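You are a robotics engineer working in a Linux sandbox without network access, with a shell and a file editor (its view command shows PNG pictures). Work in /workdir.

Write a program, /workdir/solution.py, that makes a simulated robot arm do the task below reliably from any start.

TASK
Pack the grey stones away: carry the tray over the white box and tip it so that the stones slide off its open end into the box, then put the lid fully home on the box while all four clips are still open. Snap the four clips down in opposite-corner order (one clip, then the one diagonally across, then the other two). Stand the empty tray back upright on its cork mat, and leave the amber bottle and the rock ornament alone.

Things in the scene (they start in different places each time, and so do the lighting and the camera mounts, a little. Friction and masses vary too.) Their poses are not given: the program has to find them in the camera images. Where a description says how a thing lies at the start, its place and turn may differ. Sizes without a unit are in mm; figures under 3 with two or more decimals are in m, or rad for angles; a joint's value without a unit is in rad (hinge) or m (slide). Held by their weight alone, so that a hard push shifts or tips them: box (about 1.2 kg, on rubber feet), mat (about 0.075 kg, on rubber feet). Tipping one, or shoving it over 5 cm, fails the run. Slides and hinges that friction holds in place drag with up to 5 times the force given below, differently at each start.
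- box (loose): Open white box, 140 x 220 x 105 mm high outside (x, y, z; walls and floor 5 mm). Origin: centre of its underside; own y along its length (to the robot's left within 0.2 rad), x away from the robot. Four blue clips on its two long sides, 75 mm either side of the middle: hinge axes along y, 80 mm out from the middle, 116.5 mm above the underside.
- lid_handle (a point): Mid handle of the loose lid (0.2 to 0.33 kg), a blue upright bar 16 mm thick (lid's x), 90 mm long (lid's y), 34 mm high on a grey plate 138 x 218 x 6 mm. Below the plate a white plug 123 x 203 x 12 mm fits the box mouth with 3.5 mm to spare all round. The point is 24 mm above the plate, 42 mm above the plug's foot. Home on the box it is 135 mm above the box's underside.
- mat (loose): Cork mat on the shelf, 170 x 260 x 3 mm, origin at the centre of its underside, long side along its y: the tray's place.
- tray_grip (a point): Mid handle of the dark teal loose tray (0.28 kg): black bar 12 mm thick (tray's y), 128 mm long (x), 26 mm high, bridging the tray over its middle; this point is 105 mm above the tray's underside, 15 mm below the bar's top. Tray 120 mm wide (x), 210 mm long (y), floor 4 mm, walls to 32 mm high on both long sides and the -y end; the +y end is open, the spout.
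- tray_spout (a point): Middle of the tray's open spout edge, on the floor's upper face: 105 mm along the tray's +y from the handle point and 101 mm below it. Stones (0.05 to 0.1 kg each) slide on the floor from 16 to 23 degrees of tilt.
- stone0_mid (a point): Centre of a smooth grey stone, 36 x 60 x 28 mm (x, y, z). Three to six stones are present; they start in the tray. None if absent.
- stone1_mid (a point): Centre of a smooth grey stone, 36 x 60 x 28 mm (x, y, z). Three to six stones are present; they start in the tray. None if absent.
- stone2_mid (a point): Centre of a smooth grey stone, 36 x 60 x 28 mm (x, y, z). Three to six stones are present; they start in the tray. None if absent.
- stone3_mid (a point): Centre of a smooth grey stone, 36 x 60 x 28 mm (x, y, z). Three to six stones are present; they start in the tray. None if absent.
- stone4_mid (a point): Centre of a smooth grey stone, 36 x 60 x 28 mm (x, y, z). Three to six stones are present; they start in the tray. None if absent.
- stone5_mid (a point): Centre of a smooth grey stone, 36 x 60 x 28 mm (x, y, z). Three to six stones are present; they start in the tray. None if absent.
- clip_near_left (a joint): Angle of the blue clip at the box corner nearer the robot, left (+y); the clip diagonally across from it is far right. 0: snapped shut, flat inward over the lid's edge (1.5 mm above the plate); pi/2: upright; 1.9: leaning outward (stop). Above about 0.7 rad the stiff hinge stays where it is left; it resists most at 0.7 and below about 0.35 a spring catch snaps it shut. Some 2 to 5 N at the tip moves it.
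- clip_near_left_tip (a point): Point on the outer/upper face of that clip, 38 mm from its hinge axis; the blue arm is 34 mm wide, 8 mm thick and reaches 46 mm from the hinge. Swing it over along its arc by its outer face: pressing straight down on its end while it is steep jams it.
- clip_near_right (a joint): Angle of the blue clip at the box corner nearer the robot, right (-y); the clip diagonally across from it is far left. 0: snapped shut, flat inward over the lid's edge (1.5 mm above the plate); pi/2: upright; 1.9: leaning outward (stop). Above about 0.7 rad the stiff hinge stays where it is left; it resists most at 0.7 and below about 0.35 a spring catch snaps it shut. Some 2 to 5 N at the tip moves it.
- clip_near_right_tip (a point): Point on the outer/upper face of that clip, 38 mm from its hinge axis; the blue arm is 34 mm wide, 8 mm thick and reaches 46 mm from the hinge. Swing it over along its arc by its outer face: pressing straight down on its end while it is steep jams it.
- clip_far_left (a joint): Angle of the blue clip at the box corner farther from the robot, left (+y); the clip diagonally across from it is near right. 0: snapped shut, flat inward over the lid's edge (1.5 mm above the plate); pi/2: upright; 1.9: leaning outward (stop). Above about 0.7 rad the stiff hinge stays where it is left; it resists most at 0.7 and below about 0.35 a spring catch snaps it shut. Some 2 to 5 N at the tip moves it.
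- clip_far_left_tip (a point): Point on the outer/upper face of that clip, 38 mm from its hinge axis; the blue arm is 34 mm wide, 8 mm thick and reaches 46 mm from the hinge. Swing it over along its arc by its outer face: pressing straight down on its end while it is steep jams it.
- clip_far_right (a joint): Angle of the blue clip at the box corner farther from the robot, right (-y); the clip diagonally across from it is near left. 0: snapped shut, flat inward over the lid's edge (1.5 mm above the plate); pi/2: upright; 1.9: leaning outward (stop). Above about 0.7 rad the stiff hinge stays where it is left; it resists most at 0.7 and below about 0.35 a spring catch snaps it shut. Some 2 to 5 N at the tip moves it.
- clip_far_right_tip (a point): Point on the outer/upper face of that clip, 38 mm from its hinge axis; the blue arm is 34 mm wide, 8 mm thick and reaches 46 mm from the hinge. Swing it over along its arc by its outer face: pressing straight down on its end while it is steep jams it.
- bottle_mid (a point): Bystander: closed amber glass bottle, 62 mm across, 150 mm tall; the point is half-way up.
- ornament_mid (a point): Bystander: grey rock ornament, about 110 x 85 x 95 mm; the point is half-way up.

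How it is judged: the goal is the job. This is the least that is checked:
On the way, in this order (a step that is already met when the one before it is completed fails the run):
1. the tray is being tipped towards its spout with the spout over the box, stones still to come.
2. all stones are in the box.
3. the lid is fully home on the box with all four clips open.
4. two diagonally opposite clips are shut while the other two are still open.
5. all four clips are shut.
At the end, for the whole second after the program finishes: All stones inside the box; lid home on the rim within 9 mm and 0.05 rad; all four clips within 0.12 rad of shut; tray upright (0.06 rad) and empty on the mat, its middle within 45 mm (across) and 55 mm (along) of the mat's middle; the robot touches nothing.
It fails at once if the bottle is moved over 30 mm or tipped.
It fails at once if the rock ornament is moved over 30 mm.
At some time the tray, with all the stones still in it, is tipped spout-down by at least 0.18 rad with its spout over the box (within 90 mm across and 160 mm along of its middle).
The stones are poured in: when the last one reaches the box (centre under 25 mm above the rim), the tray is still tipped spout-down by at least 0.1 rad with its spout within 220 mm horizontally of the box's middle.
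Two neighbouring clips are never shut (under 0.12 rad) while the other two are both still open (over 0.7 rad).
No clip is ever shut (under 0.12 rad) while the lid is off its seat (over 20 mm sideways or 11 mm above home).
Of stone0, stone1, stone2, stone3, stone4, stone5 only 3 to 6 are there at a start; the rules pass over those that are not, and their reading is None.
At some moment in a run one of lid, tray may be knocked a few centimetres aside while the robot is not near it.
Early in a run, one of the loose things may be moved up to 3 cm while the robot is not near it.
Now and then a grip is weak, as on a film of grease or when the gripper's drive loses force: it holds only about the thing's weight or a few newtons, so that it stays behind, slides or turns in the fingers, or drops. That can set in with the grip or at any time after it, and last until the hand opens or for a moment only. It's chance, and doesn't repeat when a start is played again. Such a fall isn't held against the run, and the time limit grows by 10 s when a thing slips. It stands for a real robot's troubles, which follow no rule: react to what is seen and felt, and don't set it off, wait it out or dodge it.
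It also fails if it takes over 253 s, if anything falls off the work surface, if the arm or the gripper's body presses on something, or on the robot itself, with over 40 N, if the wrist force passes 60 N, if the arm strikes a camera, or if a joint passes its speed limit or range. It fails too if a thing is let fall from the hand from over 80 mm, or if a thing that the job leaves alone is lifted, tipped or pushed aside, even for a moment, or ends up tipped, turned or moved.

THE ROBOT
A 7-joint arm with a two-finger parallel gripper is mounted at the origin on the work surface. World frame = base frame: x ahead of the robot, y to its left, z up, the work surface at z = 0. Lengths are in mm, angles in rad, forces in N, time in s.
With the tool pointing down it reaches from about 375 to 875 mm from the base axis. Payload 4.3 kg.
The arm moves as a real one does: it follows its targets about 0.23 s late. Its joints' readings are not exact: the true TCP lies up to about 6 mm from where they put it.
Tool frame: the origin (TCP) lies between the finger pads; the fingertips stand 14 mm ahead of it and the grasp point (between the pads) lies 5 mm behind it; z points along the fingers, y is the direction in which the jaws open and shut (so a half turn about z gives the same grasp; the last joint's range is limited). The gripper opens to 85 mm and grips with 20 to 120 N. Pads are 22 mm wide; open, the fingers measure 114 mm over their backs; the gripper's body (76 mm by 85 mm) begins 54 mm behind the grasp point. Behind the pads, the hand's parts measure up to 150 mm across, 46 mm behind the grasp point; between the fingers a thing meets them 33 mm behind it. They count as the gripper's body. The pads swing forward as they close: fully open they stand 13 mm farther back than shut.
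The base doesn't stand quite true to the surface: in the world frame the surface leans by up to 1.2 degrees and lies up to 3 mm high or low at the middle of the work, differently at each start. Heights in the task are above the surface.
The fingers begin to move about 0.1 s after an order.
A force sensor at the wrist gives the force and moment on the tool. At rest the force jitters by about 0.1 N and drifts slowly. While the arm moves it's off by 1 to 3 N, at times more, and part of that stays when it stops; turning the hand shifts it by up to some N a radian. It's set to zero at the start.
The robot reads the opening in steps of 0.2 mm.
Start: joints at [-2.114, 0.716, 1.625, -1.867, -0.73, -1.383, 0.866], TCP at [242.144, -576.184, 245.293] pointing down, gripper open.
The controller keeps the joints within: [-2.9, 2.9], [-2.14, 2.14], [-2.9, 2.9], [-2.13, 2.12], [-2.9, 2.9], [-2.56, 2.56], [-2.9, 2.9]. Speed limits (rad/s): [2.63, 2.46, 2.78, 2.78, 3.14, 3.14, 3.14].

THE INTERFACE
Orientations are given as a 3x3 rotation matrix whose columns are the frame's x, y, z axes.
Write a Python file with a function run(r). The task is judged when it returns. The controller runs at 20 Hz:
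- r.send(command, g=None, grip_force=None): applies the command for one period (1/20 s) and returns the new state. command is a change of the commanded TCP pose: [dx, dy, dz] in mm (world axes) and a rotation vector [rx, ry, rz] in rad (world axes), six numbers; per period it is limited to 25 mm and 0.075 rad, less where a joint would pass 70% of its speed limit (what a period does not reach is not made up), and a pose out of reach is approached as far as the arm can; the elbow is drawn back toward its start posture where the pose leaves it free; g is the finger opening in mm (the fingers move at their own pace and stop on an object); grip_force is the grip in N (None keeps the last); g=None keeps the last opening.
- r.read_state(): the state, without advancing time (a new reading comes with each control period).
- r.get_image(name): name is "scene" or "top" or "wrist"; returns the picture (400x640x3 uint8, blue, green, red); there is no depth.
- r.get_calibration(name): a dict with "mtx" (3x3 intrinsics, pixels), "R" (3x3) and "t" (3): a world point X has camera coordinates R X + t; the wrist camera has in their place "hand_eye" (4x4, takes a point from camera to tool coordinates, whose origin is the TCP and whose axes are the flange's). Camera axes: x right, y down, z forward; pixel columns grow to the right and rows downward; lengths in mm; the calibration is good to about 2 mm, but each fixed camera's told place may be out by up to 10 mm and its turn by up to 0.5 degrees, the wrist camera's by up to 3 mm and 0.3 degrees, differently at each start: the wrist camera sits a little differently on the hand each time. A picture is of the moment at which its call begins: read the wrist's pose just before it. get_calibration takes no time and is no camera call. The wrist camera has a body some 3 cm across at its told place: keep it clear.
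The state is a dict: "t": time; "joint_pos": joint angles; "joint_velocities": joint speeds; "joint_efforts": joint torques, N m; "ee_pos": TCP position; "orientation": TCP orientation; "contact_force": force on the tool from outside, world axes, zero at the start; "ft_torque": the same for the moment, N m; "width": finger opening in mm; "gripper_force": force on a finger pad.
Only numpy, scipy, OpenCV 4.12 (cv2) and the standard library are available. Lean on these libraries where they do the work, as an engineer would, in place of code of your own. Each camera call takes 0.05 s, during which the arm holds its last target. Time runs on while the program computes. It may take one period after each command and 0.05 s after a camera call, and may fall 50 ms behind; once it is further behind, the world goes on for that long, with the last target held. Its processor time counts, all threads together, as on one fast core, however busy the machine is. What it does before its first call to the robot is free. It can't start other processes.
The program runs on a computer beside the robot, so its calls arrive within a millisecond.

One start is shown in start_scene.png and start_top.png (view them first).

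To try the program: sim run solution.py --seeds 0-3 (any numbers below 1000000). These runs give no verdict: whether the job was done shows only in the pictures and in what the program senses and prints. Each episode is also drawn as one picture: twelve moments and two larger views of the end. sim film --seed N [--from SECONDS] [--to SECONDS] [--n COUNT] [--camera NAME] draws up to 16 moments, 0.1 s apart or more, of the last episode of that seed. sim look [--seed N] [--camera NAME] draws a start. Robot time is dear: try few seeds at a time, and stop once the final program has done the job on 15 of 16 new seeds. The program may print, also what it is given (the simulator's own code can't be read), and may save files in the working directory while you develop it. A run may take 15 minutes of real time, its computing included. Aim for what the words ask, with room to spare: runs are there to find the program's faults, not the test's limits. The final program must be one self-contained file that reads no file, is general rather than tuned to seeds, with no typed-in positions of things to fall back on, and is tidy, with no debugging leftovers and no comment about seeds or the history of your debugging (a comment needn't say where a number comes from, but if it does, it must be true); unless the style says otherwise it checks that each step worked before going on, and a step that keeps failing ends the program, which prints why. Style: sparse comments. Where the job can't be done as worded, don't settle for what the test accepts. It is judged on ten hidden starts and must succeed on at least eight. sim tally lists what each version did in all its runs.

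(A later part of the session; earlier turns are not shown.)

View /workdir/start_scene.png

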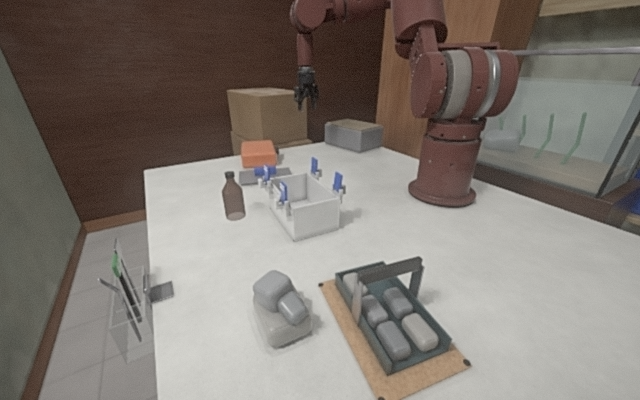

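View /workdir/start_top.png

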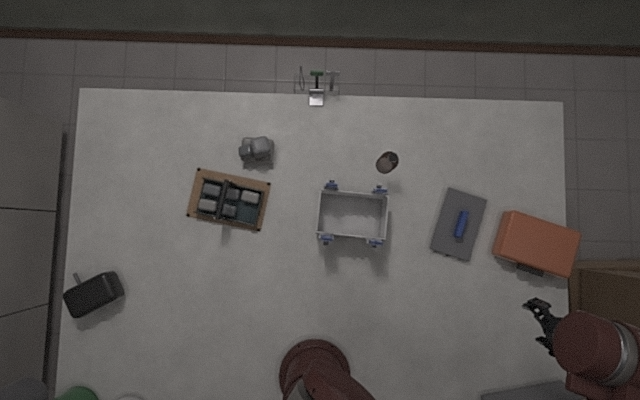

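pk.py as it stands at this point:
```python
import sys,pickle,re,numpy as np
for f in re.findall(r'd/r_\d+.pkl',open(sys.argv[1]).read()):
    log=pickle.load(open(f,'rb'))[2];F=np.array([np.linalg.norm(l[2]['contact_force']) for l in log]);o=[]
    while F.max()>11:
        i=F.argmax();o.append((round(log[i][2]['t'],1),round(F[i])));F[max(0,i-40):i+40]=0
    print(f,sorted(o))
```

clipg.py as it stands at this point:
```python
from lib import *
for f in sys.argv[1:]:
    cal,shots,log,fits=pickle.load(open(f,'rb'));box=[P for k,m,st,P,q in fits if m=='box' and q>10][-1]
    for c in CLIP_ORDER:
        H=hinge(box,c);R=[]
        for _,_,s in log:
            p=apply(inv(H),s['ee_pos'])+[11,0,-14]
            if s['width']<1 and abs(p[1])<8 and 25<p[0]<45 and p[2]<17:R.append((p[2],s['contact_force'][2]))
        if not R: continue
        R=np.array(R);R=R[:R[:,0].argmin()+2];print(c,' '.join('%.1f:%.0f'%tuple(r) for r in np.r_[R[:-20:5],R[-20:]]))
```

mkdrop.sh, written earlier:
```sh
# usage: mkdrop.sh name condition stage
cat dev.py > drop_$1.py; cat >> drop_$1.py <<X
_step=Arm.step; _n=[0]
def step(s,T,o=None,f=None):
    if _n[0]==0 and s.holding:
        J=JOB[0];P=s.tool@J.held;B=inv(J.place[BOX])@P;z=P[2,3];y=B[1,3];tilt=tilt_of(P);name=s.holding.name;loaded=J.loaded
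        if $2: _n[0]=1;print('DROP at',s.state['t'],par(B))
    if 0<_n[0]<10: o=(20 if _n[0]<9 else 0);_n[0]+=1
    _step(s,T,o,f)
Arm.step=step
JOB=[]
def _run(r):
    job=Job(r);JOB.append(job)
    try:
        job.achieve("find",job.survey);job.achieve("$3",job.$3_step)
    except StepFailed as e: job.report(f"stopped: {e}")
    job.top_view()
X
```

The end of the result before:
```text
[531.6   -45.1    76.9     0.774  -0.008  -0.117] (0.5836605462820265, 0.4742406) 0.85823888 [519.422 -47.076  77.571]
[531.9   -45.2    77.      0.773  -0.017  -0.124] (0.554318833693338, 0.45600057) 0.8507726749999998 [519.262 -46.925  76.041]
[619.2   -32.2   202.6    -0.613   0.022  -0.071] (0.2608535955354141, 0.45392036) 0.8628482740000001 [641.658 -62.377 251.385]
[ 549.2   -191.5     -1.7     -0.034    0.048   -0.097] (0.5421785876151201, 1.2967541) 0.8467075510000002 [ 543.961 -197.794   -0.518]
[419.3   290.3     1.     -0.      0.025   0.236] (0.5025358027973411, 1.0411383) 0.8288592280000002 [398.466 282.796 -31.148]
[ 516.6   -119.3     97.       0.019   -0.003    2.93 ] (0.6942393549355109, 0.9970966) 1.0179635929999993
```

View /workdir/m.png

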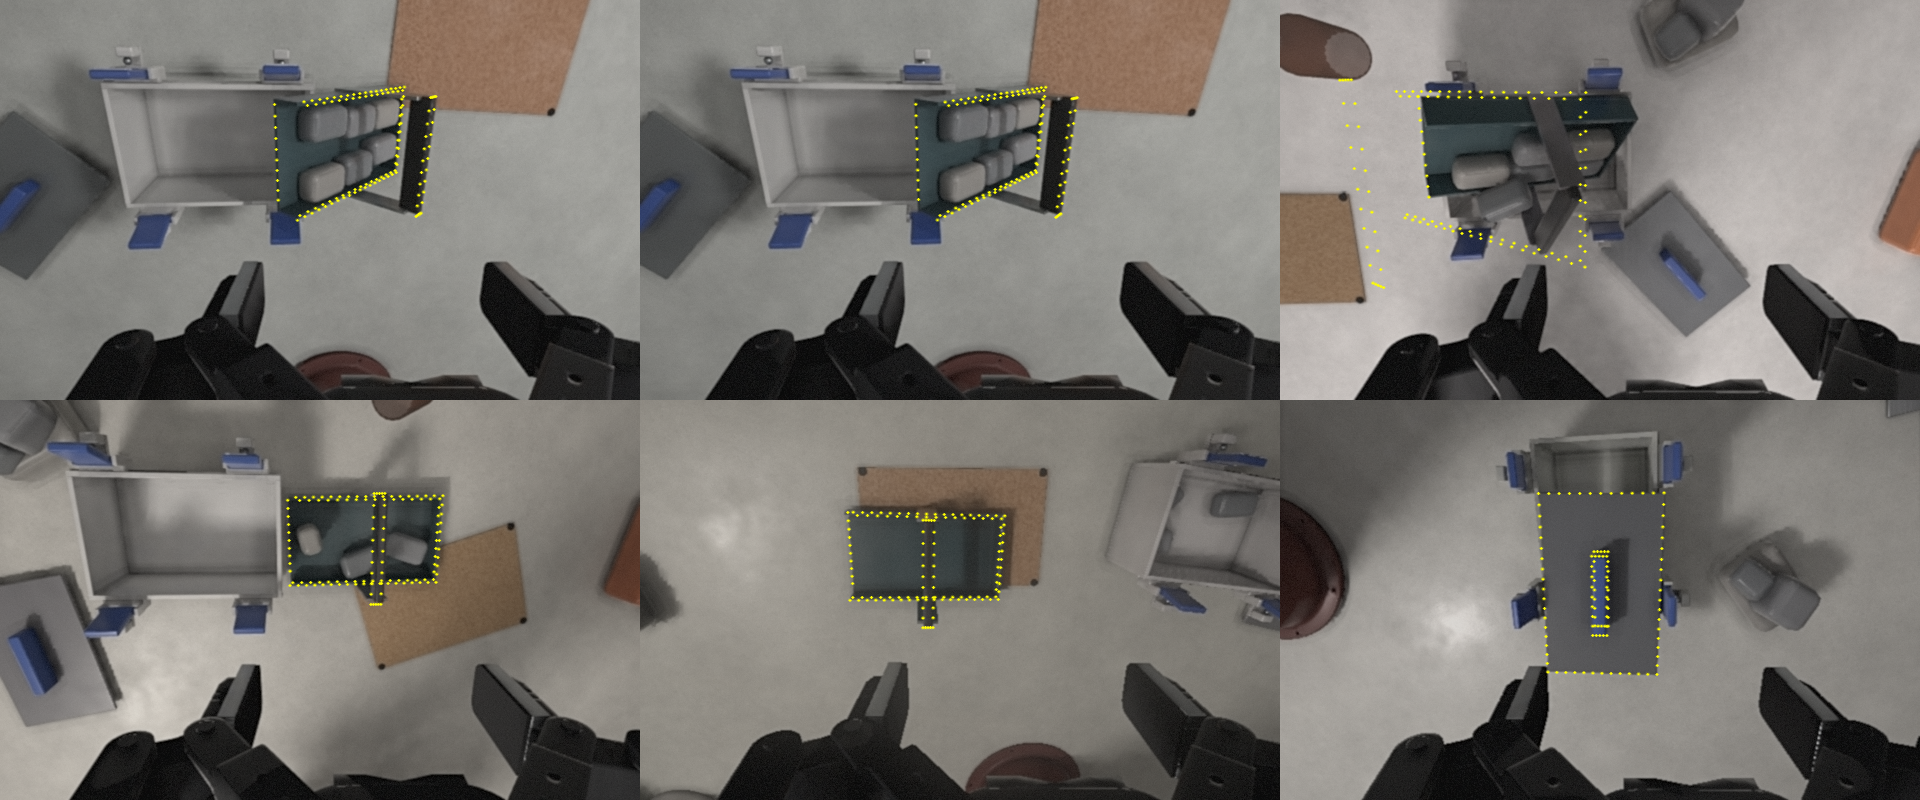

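```bash
cd /workdir; sh mkdrop.sh c "loaded and tilt>.22" tray; sh mkdrop.sh d "tilt>.52" tray
(sim run drop_c.py --seeds 12; sim run drop_d.py --seeds 9) > o.txt; cat o.txt; python3 pk.py o.txt;for f in $(grep -o 'd/r_[0-9]*.pkl' o.txt); do cp $f old/e_$(basename $f); done; sim run dev.py --seeds 20-23 > o.txt; grep -v '  fit' o.txt; python3 pk.py o.txt; python3 clipg.py $(grep -o 'd/r_[0-9]*.pkl' o.txt)
```

```text
seed 12: ran (68.89 s, 3.74 s of it while the program computed)
  peaks (forces smoothed over 0.04 s; joint_speed as a share of its limit): {'wrist_N': 8.57, 'joint_speed': 0.54}
  printed:
    d/r_11223.pkl
       loc 1 4.9 box [549.9    91.4     2.3    -0.004  -0.005  -0.113] 0.82 1.0
       4.9 s  done: find
       loc 2 8.2 tray [ 604.1   -249.9      7.8     -0.005   -0.011   -0.221] 0.8 1.13
       loc 2 8.2 mat [ 612.3   -248.8      4.7     -0.003   -0.003   -0.215] 0.77 0.74
       loc 3 11.0 tray [ 605.3   -250.      10.      -0.002   -0.02    -0.222] 0.77 0.97
       fit 4 14.7 tray [ 605.    -249.4     19.       0.001   -0.019   -0.223] 0.82
       fit 5 17.8 tray [533.    -52.    182.9    -0.004  -0.005  -0.113] 0.87
       loc 5 17.8 box [548.6    93.2     1.2    -0.005  -0.006  -0.114] 0.75 0.7
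    DROP at 19.5917 [  -0.2   -119.7    144.9     -0.216   -0.001   -0.001]
      20.2 s  the tray slipped out of the fingers
       loc 7 23.7 tray [530.5   -55.3    71.9     0.708  -0.006  -0.118] 0.55 0.67
       loc 7 23.7 tray [530.4   -55.3    71.8     0.708  -0.006  -0.118] 0.58 0.67
       loc 7 23.7 mat [ 693.4   -289.      10.1     -0.004    0.      -0.144] 0.24 0.11
       loc 8 27.3 tray [531.4   -56.3    73.5     0.715  -0.027  -0.128] 0.77 0.99
       fit 9 31.0 tray [531.2   -55.8    83.7     0.711  -0.025  -0.128] 0.82
       fit 10 32.8 tray [531.7   -52.7   181.8     0.006  -0.     -0.117] 0.83
       loc 10 32.8 box [547.5    93.2     1.1    -0.005  -0.006  -0.123] 0.76 0.71
       fit 11 41.7 tray [ 613.3   -248.4     49.8     -0.008   -0.005   -0.215] 0.82
       touch after 5.4 [ -0.8   0.9   4.5 -86.7 118.7 -42.4]
       loc 12 48.9 tray [ 612.1   -248.7     12.3      0.009   -0.022   -0.213] 0.71 1.45
       loc 12 48.9 mat [ 615.6   -280.6      5.4     -0.005   -0.002   -0.133] 0.67 0.64
       stones 0
       loc 13 51.1 tray [ 612.3   -249.7     10.2     -0.002   -0.021   -0.215] 0.73 1.38
       fit 14 54.8 tray [ 612.5   -248.7     20.9     -0.007   -0.02    -0.215] 0.78
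       fit 15 58.1 tray [ 616.1   -281.      49.5     -0.013   -0.005   -0.13 ] 0.72
       touch after 6.6 [ -0.6   1.5   5.3 -27.5  55.7 -29.3]
       loc 16 65.1 tray [ 614.4   -281.4      9.6      0.       0.003   -0.136] 0.75 1.42
       loc 16 65.1 mat [ 615.    -280.3      5.5     -0.003   -0.004   -0.132] 0.79 0.96
       stones 0
      65.1 s  done: tray
seed 12 drawn, picture: /workdir/pics/film_23_12.png
1 run
seed 9: ran (84.78 s, 4.33 s of it while the program computed)
  peaks (forces smoothed over 0.04 s; joint_speed as a share of its limit): {'wrist_N': 5.83, 'joint_speed': 0.44}
  printed:
    d/r_32177.pkl
       loc 1 5.1 box [560.3   -78.9     0.6    -0.008   0.002   0.129] 0.77 0.98
       5.1 s  done: find
       loc 2 8.3 tray [470.9   271.      0.7    -0.008   0.012   0.232] 0.66 1.05
       loc 2 8.3 mat [465.9   253.6    -1.6    -0.002   0.009   0.269] 0.79 0.71
       loc 3 11.0 tray [470.7   271.8     1.8    -0.003   0.007   0.234] 0.67 1.05
       fit 4 14.9 tray [470.8   271.1    11.6    -0.018   0.01    0.236] 0.64
       fit 5 19.7 tray [ 581.9   -221.3    183.      -0.011   -0.005    0.128] 0.77
       loc 5 19.7 box [556.9   -78.7     0.3    -0.008   0.003   0.13 ] 0.73 0.51
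    DROP at 23.7083 [   0.2   -137.     174.      -0.514   -0.       0.   ]
      24.4 s  the tray slipped out of the fingers
       loc 7 28.8 tray [ 579.9   -219.8     83.3      0.588    0.055    0.015] 0.45 0.92
       loc 7 28.8 tray [ 579.9   -219.8     83.3      0.587    0.055    0.015] 0.47 0.92
       loc 7 28.8 mat [460.7   250.2     0.6     0.      0.001   0.261] 0.94 0.15
       loc 8 31.9 tray [ 579.9   -219.6     84.1      0.608    0.062    0.007] 0.57 1.25
       fit 9 35.7 tray [ 578.8   -217.8     90.3      0.595    0.061    0.008] 0.53
       loc 9 35.7 tray [ 578.8   -217.7     90.2      0.596    0.061    0.008] 0.54 1.19
       fit 10 38.4 tray [ 579.9   -220.5    182.2     -0.005    0.002    0.132] 0.68
       loc 10 38.4 box [557.4   -79.      0.3    -0.008   0.003   0.13 ] 0.7 0.52
       fit 11 49.4 tray [459.9   249.8    45.5     0.001  -0.001   0.26 ] 0.62
       touch after 12.3 [  0.9   1.3   4.4 -13.1 -97.7  39.8]
       loc 12 58.8 tray [409.4   288.5     1.5    -0.002   0.013   0.23 ] 0.6 1.27
       loc 12 58.8 mat [463.6   254.9    -1.7    -0.005   0.01    0.268] 0.5 0.21
       stones 0
       loc 13 62.3 tray [409.6   289.2     2.2    -0.      0.009   0.23 ] 0.67 1.21
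       fit 14 66.0 tray [409.7   288.8    12.     -0.013   0.012   0.233] 0.64
       fit 15 70.0 tray [461.1   251.     45.2     0.     -0.001   0.263] 0.66
       touch after 11.1 [  0.4   1.9   4.8  50.6  30.6 -10.3]
       loc 16 79.0 tray [461.4   247.5     0.2     0.004   0.016   0.261] 0.64 1.36
       loc 16 79.0 mat [463.5   255.2    -2.6    -0.002   0.013   0.268] 0.78 0.57
       stones 0
      79.0 s  done: tray
seed 9 drawn, picture: /workdir/pics/film_24_9.png
1 run
d/r_11223.pkl []
d/r_32177.pkl []
seed 20: ran (129.33 s, 2.93 s of it while the program computed)
  peaks (forces smoothed over 0.04 s; joint_speed as a share of its limit): {'wrist_N': 34.58, 'joint_speed': 0.47}
  printed:
    d/r_9691.pkl
       loc 1 5.0 box [529.5    53.7     1.3    -0.004  -0.006   0.026] 0.56 0.76
       5.0 s  done: find the things
       loc 2 8.0 tray [380.5   310.4    -1.8    -0.01   -0.002   0.371] 0.71 1.17
       loc 2 8.0 mat [389.2   327.2    -5.6    -0.009   0.005   0.31 ] 0.69 0.57
       loc 3 11.5 tray [379.1   311.2    -1.9    -0.012  -0.002   0.37 ] 0.72 1.12
       loc 5 19.8 box [525.4    57.8     0.3    -0.005  -0.006   0.024] 0.68 0.59
       touch after 7.7 [ -1.3   0.9   4.3 -34.3  37.8 -19.5]
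       loc 7 38.8 tray [390.4   325.9    -1.6    -0.013  -0.004   0.308] 0.67 1.39
       loc 7 38.8 mat [387.8   327.3    -6.3    -0.008  -0.      0.309] 0.91 0.73
       stones 0
      38.8 s  done: pour the stones and stand the tray on its mat
       loc 8 41.8 box [528.4    54.3     0.6    -0.004  -0.006   0.028] 0.68 0.78
      clip 1.55  clip 1.50  clip 1.60  clip 1.65   loc 9 44.8 lid [ 433.9   -353.       1.3      0.006   -0.006   -1.499] 0.73 1.0
       loc 10 47.6 lid [ 436.4   -352.5      2.8      0.004   -0.016   -1.497] 0.68 0.71
       touch after 21.0 [  -0.3    1.2    4.4 -205.7   93.4  -15.9]
       loc 13 67.9 lid [525.9    51.2    87.1    -0.016  -0.001   0.025] 0.65 1.0
      67.9 s  done: put the lid home
       touch after 13.3 [  -3.1   -2.3   17.9 -482.1  519.6   -2.6]
       touch after 12.7 [   -2.7    -5.9    17.8 -1161.1   369.5   -27.5]
      clip 0.00  clip 0.10   loc 14 95.4 lid [527.4    51.7    91.3    -0.013   0.      0.032] 0.61 1.0
      95.4 s  done: shut one diagonal pair of clips
       touch after 12.2 [ -3.6   1.9  17.2 417.4 662.8  -3.8]
       touch after 11.9 [  -4.6   -1.1   17.2 -179.9  814.2  -13.8]
      clip 0.00  clip 0.15  clip 0.00  clip 0.10   loc 15 124.3 lid [527.9    52.     91.2    -0.013  -0.011   0.031] 0.59 1.0
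     124.3 s  done: shut all four clips
       loc 16 127.5 tray [391.4   325.5    -1.8    -0.012  -0.004   0.308] 0.66 1.4
       loc 16 127.5 mat [389.2   327.1    -5.9    -0.007   0.      0.308] 0.92 0.74
       stones 0
     127.5 s  done: leave the empty tray on its mat
seed 21: ran (124.01 s, 2.96 s of it while the program computed)
  peaks (forces smoothed over 0.04 s; joint_speed as a share of its limit): {'wrist_N': 22.66, 'joint_speed': 0.43}
  printed:
    d/r_15865.pkl
       loc 1 4.7 box [584.3   -41.4     2.2    -0.012   0.005  -0.147] 0.66 0.92
       4.7 s  done: find the things
       loc 2 8.1 tray [429.    299.      3.6    -0.016   0.009  -0.271] 0.73 1.47
       loc 2 8.1 mat [435.1   286.4     0.1    -0.008   0.007  -0.214] 0.83 0.71
       loc 3 11.2 tray [428.    300.3     4.     -0.017   0.011  -0.27 ] 0.8 1.27
       loc 5 19.6 box [581.2   -40.4     1.6    -0.013   0.005  -0.146] 0.62 0.67
       touch after 9.1 [  1.1   1.    4.2 -55.2 -82.4  41.4]
       loc 7 38.9 tray [435.    283.8     3.3    -0.014   0.011  -0.211] 0.78 1.56
       loc 7 38.9 mat [433.9   286.6    -0.3    -0.005   0.009  -0.216] 0.87 0.86
       stones 0
      38.9 s  done: pour the stones and stand the tray on its mat
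       loc 8 42.4 box [583.8   -41.      1.7    -0.011   0.005  -0.146] 0.67 0.88
      clip 1.70  clip 1.60  clip 1.50  clip 1.70   loc 9 44.3 lid [ 502.2   -292.3      0.6     -0.004   -0.002   -0.457] 0.69 1.0
       loc 10 46.8 lid [ 502.6   -291.4      1.5     -0.008   -0.007   -0.455] 0.66 0.71
       touch after 18.3 [ -0.1   0.4   5.1  41.6 283.5  -6.7]
       loc 13 66.7 lid [583.5   -40.4    96.      0.001   0.026  -0.146] 0.68 1.0
      66.7 s  done: put the lid home
       touch after 10.5 [ -0.3  -0.1  18.3  45.  222.1 -12.7]
       touch after 9.4 [  -4.7    0.1   18.4   16.1 1002.9  -23.6]
      clip 0.10  clip 0.05   loc 14 92.6 lid [584.8   -40.9    96.7    -0.      0.019  -0.144] 0.69 1.0
      92.6 s  done: shut one diagonal pair of clips
       touch after 10.6 [ -1.1   1.4  17.3 257.1 372.1 -11.9]
       touch after 11.7 [ -1.4   2.5  22.9 508.9 413.1 -17.6]
      clip 0.10  clip 0.00  clip 0.05  clip 0.00   loc 15 118.8 lid [584.7   -40.9    93.3    -0.006   0.006  -0.138] 0.66 1.0
     118.8 s  done: shut all four clips
       loc 16 122.2 tray [435.8   283.7     3.4    -0.015   0.011  -0.212] 0.76 1.58
       loc 16 122.2 mat [434.9   286.5     0.2    -0.005   0.01   -0.215] 0.87 0.86
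       stones 0
     122.2 s  done: leave the empty tray on its mat
seed 22: ran (164.95 s, 3.0 s of it while the program computed)
  peaks (forces smoothed over 0.04 s; joint_speed as a share of its limit): {'wrist_N': 25.61, 'joint_speed': 0.46}
  printed:
    d/r_33991.pkl
       loc 1 5.0 box [526.2   -55.2    -2.2    -0.007   0.003   0.08 ] 0.68 1.0
       5.0 s  done: find the things
       loc 2 8.2 tray [472.7   343.9    -2.9    -0.003   0.003   0.206] 0.76 1.22
       loc 2 8.2 mat [475.8   353.2    -6.3    -0.002   0.004   0.222] 0.86 0.66
       loc 3 10.5 tray [472.6   345.1    -0.8    -0.003   0.003   0.207] 0.82 1.01
       loc 5 19.2 box [522.3   -52.8    -2.6    -0.008   0.003   0.082] 0.65 0.71
       touch after 7.9 [   1.5   -0.2    6.  -174.  -105.5   -5.1]
       loc 7 38.5 tray [476.7   351.4    -2.7    -0.004   0.01    0.219] 0.76 1.57
       loc 7 38.5 mat [476.    353.4    -6.3    -0.007   0.003   0.223] 0.91 0.94
       stones 0
      38.5 s  done: pour the stones and stand the tray on its mat
       loc 8 41.7 box [526.9   -55.2    -2.2    -0.007   0.002   0.081] 0.7 1.0
      clip 1.75  clip 1.70  clip 1.80  clip 1.65   loc 9 45.1 lid [ 543.4   -431.4     -5.5     -0.       0.003    1.488] 0.7 1.0
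       loc 10 47.2 lid [ 543.9   -431.8     -2.1     -0.      -0.004    1.492] 0.78 0.71
       touch after 12.2 [   0.3    1.3    4.1 -174.1  160.5  -35.9]
       touch after 7.8 [ -0.8  -0.9   4.3 246.5 -19.6  30.4]
       touch after 12.0 [   0.9    0.6    4.4 -283.2   17.3   53. ]
       touch after 7.8 [ -0.7  -0.7   4.7 302.7 -30.3  53.1]
       touch after 11.5 [  -0.4    0.4    4.1 -203.4  255.1  -74.7]
      85.6 s  the lid does not go in
       touch after 11.8 [  -0.2    1.8    4.5 -128.   152.2  -66.1]
       touch after 18.0 [ -0.4  -0.9   4.1 212.8 167.9  39.9]
       loc 14 105.5 lid [527.4   -53.4    87.7     0.006  -0.029  -3.06 ] 0.67 1.0
     105.5 s  done: put the lid home
       touch after 9.4 [ -2.6   1.5  17.  320.8 486.1 -19.2]
       touch after 11.4 [  -5.1   -1.4   18.7 -288.7  992.6  -19.8]
      clip 0.00  clip 0.05   loc 15 133.5 lid [529.2   -55.     89.2     0.004  -0.019  -3.058] 0.69 1.0
     133.5 s  done: shut one diagonal pair of clips
       touch after 9.6 [ -3.1   1.8  18.  406.1 679.8 -22.8]
       touch after 9.8 [  -6.3    0.4   18.5  115.4 1289.8   -7.3]
      clip 0.10  clip 0.05  clip 0.00  clip 0.05   loc 16 160.0 lid [528.6   -54.5    89.1     0.004  -0.014  -3.057] 0.68 1.0
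     160.0 s  done: shut all four clips
       loc 17 163.1 tray [476.5   351.4    -2.8    -0.004   0.002   0.221] 0.77 1.55
       loc 17 163.1 mat [475.9   353.4    -6.3    -0.003   0.004   0.222] 0.91 0.94
       stones 0
     163.1 s  done: leave the empty tray on its mat
seed 23: ran (176.13 s, 3.93 s of it while the program computed)
  peaks (forces smoothed over 0.04 s; joint_speed as a share of its limit): {'wrist_N': 36.59, 'joint_speed': 0.48}
  printed:
    d/r_2140.pkl
       loc 1 4.9 box [545.     -8.3     5.4    -0.006  -0.005  -0.139] 0.74 0.89
       4.9 s  done: find the things
       loc 2 8.2 tray [ 402.6   -296.8      8.3     -0.001   -0.001   -0.148] 0.73 1.24
       loc 2 8.2 mat [ 405.4   -291.5      5.      -0.006   -0.001   -0.154] 0.84 0.73
       loc 3 11.6 tray [ 403.8   -294.6      9.3     -0.015   -0.006   -0.145] 0.82 1.08
       loc 5 18.6 box [539.8    -4.1     4.2    -0.007  -0.006  -0.14 ] 0.73 0.51
       touch after 9.1 [ -0.6   1.1   4.1  20.6  32.8 -11.6]
       loc 7 37.3 tray [ 368.1   -348.8      9.      -0.008    0.007   -0.168] 0.7 1.66
       loc 7 37.3 mat [ 403.5   -292.3      5.1     -0.002    0.002   -0.15 ] 0.57 0.41
       stones 0
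       loc 8 40.7 tray [ 369.2   -346.9     10.1     -0.016   -0.002   -0.166] 0.81 1.36
       touch after 7.4 [ -0.9   1.3   4.4   7.6  36.5 -11.4]
       loc 11 56.9 tray [ 401.9   -295.3      7.7      0.001   -0.      -0.152] 0.74 1.54
       loc 11 56.9 mat [ 403.7   -292.3      4.8     -0.002    0.001   -0.154] 0.82 0.76
       stones 0
      56.9 s  done: pour the stones and stand the tray on its mat
       loc 12 60.2 box [544.     -7.5     4.7    -0.006  -0.003  -0.138] 0.8 0.88
      clip 1.85  clip 1.50  clip 1.60  clip 1.75   loc 13 63.3 lid [416.3   470.2    -4.6    -0.002  -0.013  -1.353] 0.65 1.0
       loc 14 65.8 lid [417.3   472.1    -3.4     0.009  -0.013  -1.353] 0.7 0.71
       touch after 4.4 [ -0.3  -1.5   6.5 -74.7  93.9  -7.3]
      72.4 s  the grip on the lid is weak
       loc 16 76.0 box [545.2    -8.      5.2    -0.008  -0.004  -0.139] 0.79 0.88
      clip 1.85  clip 1.50  clip 1.60  clip 1.75   loc 17 79.3 lid [417.4   469.2    -5.5     0.003  -0.014  -1.357] 0.68 1.0
       loc 18 81.8 lid [417.8   471.3    -3.4     0.008  -0.013  -1.353] 0.69 0.71
       touch after 20.8 [   0.8    1.2    4.5 -217.   181.8    4.2]
       loc 21 103.1 lid [545.     -9.1    95.3    -0.01    0.001  -0.141] 0.73 1.0
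     103.1 s  done: put the lid home
       touch after 14.3 [ -1.2   0.9  17.4  82.5 257.7  11.6]
     128.8 s  the hand met something in its way
       touch after 12.2 [ -4.4   0.7  17.7  70.2 793.6   0.7]
      clip 0.05  clip 0.10   loc 22 143.0 lid [546.9   -10.1    96.4    -0.011  -0.002  -0.142] 0.71 1.0
     143.0 s  done: shut one diagonal pair of clips
       touch after 14.1 [  0.1   1.6  17.4 265.6  47.6   6.3]
       touch after 13.7 [ -4.9   0.9  18.9  85.9 864.1  -2.4]
      clip 0.10  clip 0.20  clip 0.00  clip 0.00   loc 23 171.0 lid [546.7   -10.1    96.1    -0.012  -0.009  -0.141] 0.69 1.0
     171.0 s  done: shut all four clips
       loc 24 174.3 tray [ 402.    -296.6      8.2     -0.006   -0.002   -0.151] 0.74 1.56
       loc 24 174.3 mat [ 403.8   -293.6      5.1     -0.005   -0.002   -0.151] 0.83 0.76
       stones 0
     174.3 s  done: leave the empty tray on its mat
seed 20 drawn, picture: /workdir/pics/film_28_20.png
seed 21 drawn, picture: /workdir/pics/film_28_21.png
seed 22 drawn, picture: /workdir/pics/film_28_22.png
seed 23 drawn, picture: /workdir/pics/film_28_23.png
4 run
d/r_9691.pkl [(81.7, 23), (87.2, 15), (91.7, 35), (108.5, 24), (120.6, 22)]
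d/r_15865.pkl [(73.9, 13), (78.6, 23), (88.7, 23), (100.0, 12), (104.8, 23), (110.8, 12), (114.8, 24)]
d/r_33991.pkl [(35.5, 17), (49.1, 31), (117.7, 23), (126.0, 14), (130.0, 24), (145.8, 23), (152.3, 11), (156.2, 25)]
d/r_2140.pkl [(109.5, 34), (116.5, 22), (123.3, 14), (128.3, 37), (139.2, 23), (150.8, 11), (156.5, 22), (162.3, 12), (167.3, 25)]
(-1, 1) 16.6:6 13.7:5 13.0:3 12.4:2 11.9:2 11.4:1 10.8:2 9.8:3 8.9:2 8.3:2 7.6:2 7.0:2 6.3:2 5.7:1 5.0:1 4.4:1 3.7:1 3.1:1 2.4:1 2.3:0 2.2:1 2.0:1 1.9:0 1.8:1 1.7:5 1.6:8 1.5:10 1.5:13 1.4:15 1.4:18 1.3:21 1.2:23 1.2:22 1.2:22 1.2:23 1.3:22 1.3:23 1.2:23 1.3:22
(1, -1) 16.7:8 16.1:7 15.4:7 14.7:7 14.0:7 13.3:7 12.6:7 12.0:7 11.3:7 10.6:6 10.0:6 9.3:6 8.6:6 8.2:6 8.1:5 8.0:5 7.8:5 7.7:5 7.6:5 7.4:5 7.3:5 7.2:5 7.0:5 6.7:5 6.3:5 5.9:5 5.3:5 4.8:18 4.5:31 4.4:34 4.4:33 4.4:33 4.4:33
(-1, -1) 16.4:1 13.8:1 13.1:1 12.4:1 11.8:0 11.3:0 10.7:0 10.2:0 9.0:0 8.3:0 7.6:0 6.9:0 6.3:-0 5.6:-0 5.0:-0 4.4:0 4.1:0 4.0:-0 3.9:-0 3.7:0 3.6:-0 3.5:-0 3.3:-0 3.2:-0 3.1:-1 3.0:-0 2.8:3 2.7:7 2.7:9 2.6:10 2.6:13 2.5:16 2.4:17 2.3:21 2.3:23 2.3:23
(1, 1) 16.7:3 13.9:3 12.5:2 11.9:3 11.2:2 10.5:2 9.9:2 9.2:2 8.6:1 7.9:1 7.3:1 6.6:1 6.0:-0 5.3:1 5.2:0 5.1:0 5.0:-0 4.8:-0 4.7:0 4.6:-0 4.4:0 4.3:2 4.2:5 4.2:8 4.1:10 4.0:12 4.0:15 3.9:17 3.8:19 3.8:21 3.8:21 3.8:21 3.8:21
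(-1, 1) 16.3:6 13.3:4 12.7:3 12.2:3 11.6:3 11.1:3 10.2:4 9.3:4 8.5:4 7.8:3 7.2:4 6.5:3 5.9:3 5.3:3 5.2:3 5.1:3 4.9:3 4.8:3 4.7:3 4.6:3 4.5:4 4.3:5 4.2:5 4.1:9 4.0:12 4.0:14 3.9:16 3.9:18 3.8:21 3.8:23 3.7:23 3.7:23 3.8:23
(1, -1) 16.9:3 13.2:1 12.6:1 11.7:0 11.1:1 10.4:0 9.8:0 9.1:0 8.5:0 7.8:1 7.2:0 6.5:0 6.0:0 5.9:0 5.7:0 5.6:0 5.5:0 5.3:0 5.2:0 5.1:0 5.0:0 4.8:3 4.8:6 4.7:7 4.7:10 4.6:12 4.5:14 4.5:16 4.4:18 4.4:21 4.3:22 4.4:19
(-1, -1) 16.2:7 13.4:5 12.6:2 12.2:2 11.6:2 11.1:2 10.2:4 9.3:3 8.5:3 7.8:3 7.2:3 6.5:2 5.9:3 5.2:2 4.8:2 4.7:2 4.6:2 4.4:3 4.3:3 4.2:3 4.1:6 4.0:9 3.9:11 3.9:13 3.8:15 3.8:17 3.7:20 3.6:22 3.6:22 3.6:22 3.6:22 3.6:22 3.6:22 3.6:22
(1, 1) 16.5:9 14.9:9 14.2:8 13.5:8 12.8:8 12.2:8 11.5:8 10.8:7 10.2:7 9.5:7 8.8:6 8.2:6 8.0:6 7.9:6 7.8:6 7.7:6 7.5:6 7.4:6 7.2:5 7.1:5 7.0:5 6.9:5 6.7:5 6.5:5 6.1:5 5.6:5 5.1:4 4.7:13 4.4:23 4.4:23 4.4:21
(-1, 1) 16.7:7 13.4:4 12.5:2 12.0:2 11.4:2 10.9:2 10.3:2 9.3:2 8.5:2 7.8:1 7.2:2 6.5:2 5.8:1 5.7:1 5.6:1 5.5:2 5.3:1 5.2:2 5.1:2 5.0:3 4.9:7 4.8:10 4.7:12 4.7:15 4.6:17 4.5:20 4.5:22 4.5:22 4.5:22 4.5:22 4.5:22 4.5:22
(1, -1) 17.0:6 15.9:6 15.1:6 14.4:7 13.7:7 13.0:6 12.4:6 11.7:5 9.2:5 7.5:4 7.0:4 6.9:4 6.7:4 6.6:4 6.5:4 6.3:4 6.2:4 6.0:8 5.9:11 5.8:13 5.8:14 5.7:16 5.7:19 5.6:21 5.6:23 5.6:23 5.6:23 5.6:23 5.6:23 5.6:23 5.6:23
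(-1, -1) 16.7:2 13.5:1 12.7:1 12.1:1 11.5:1 11.0:0 10.5:0 9.9:1 8.8:1 8.1:0 7.4:1 6.7:1 6.1:0 5.7:1 5.5:1 5.4:0 5.3:1 5.2:1 5.0:1 4.9:4 4.8:7 4.8:9 4.7:11 4.6:13 4.6:16 4.5:18 4.4:21 4.4:22 4.4:23 4.4:23 4.4:23 4.4:23 4.4:23
(1, 1) 16.9:4 14.4:5 13.1:5 11.7:4 11.1:4 10.4:4 9.8:4 9.1:3 8.5:3 7.8:3 7.2:3 6.8:3 6.7:3 6.5:3 6.4:3 6.3:3 6.1:3 6.0:3 5.9:7 5.8:9 5.7:12 5.7:14 5.6:16 5.6:18 5.5:21 5.4:23 5.4:23 5.4:23 5.4:23 5.4:23 5.4:23
(-1, 1) 16.6:8 13.7:6 12.9:6 12.4:5 11.8:2 11.4:2 11.0:2 10.0:4 9.1:4 8.3:4 7.6:4 7.0:4 6.3:4 5.7:3 5.0:3 4.4:3 3.7:3 3.1:3 2.4:3 1.9:2 1.8:2 1.6:2 1.5:2 1.4:2 1.3:2 1.1:2 1.0:2 0.9:2 0.8:4 0.7:8 0.6:10 0.5:13 0.5:15 0.4:17 0.3:20 0.3:22 0.3:22 0.3:21 0.3:22
(1, -1) 16.9:10 15.6:9 15.3:9 14.6:9 13.9:9 13.2:8 12.6:8 11.9:7 11.3:7 10.6:7 9.9:7 9.2:6 8.5:6 7.9:6 7.2:6 6.5:6 6.4:5 6.3:5 6.2:5 6.0:5 5.9:5 5.8:5 5.6:5 5.5:5 5.4:5 5.2:5 5.1:5 4.9:5 4.6:4 4.0:5 3.4:5 2.9:18 2.5:33 2.4:35 2.4:35 2.4:35
(-1, -1) 16.4:9 13.6:7 12.8:6 12.2:6 11.7:5 11.1:5 10.5:2 9.9:3 8.8:4 7.8:5 7.1:4 6.6:4 5.9:4 5.2:4 4.6:3 3.9:3 3.2:3 2.6:3 2.2:3 2.1:3 1.9:2 1.8:3 1.7:2 1.5:2 1.4:2 1.3:2 1.2:2 1.0:3 0.9:3 0.8:5 0.7:8 0.6:11 0.6:13 0.5:15 0.5:17 0.4:20 0.3:22 0.3:22
(1, 1) 16.7:6 14.7:5 13.9:5 13.2:5 12.6:5 11.3:5 9.4:3 9.1:3 8.2:2 7.5:3 6.9:2 6.3:2 5.7:2 5.2:2 4.6:1 4.2:1 4.1:1 3.9:1 3.7:1 3.5:1 3.3:1 3.1:1 3.0:2 2.9:6 2.8:8 2.8:11 2.7:13 2.7:14 2.6:16 2.6:19 2.5:22 2.4:24 2.4:24 2.4:24 2.4:24
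```

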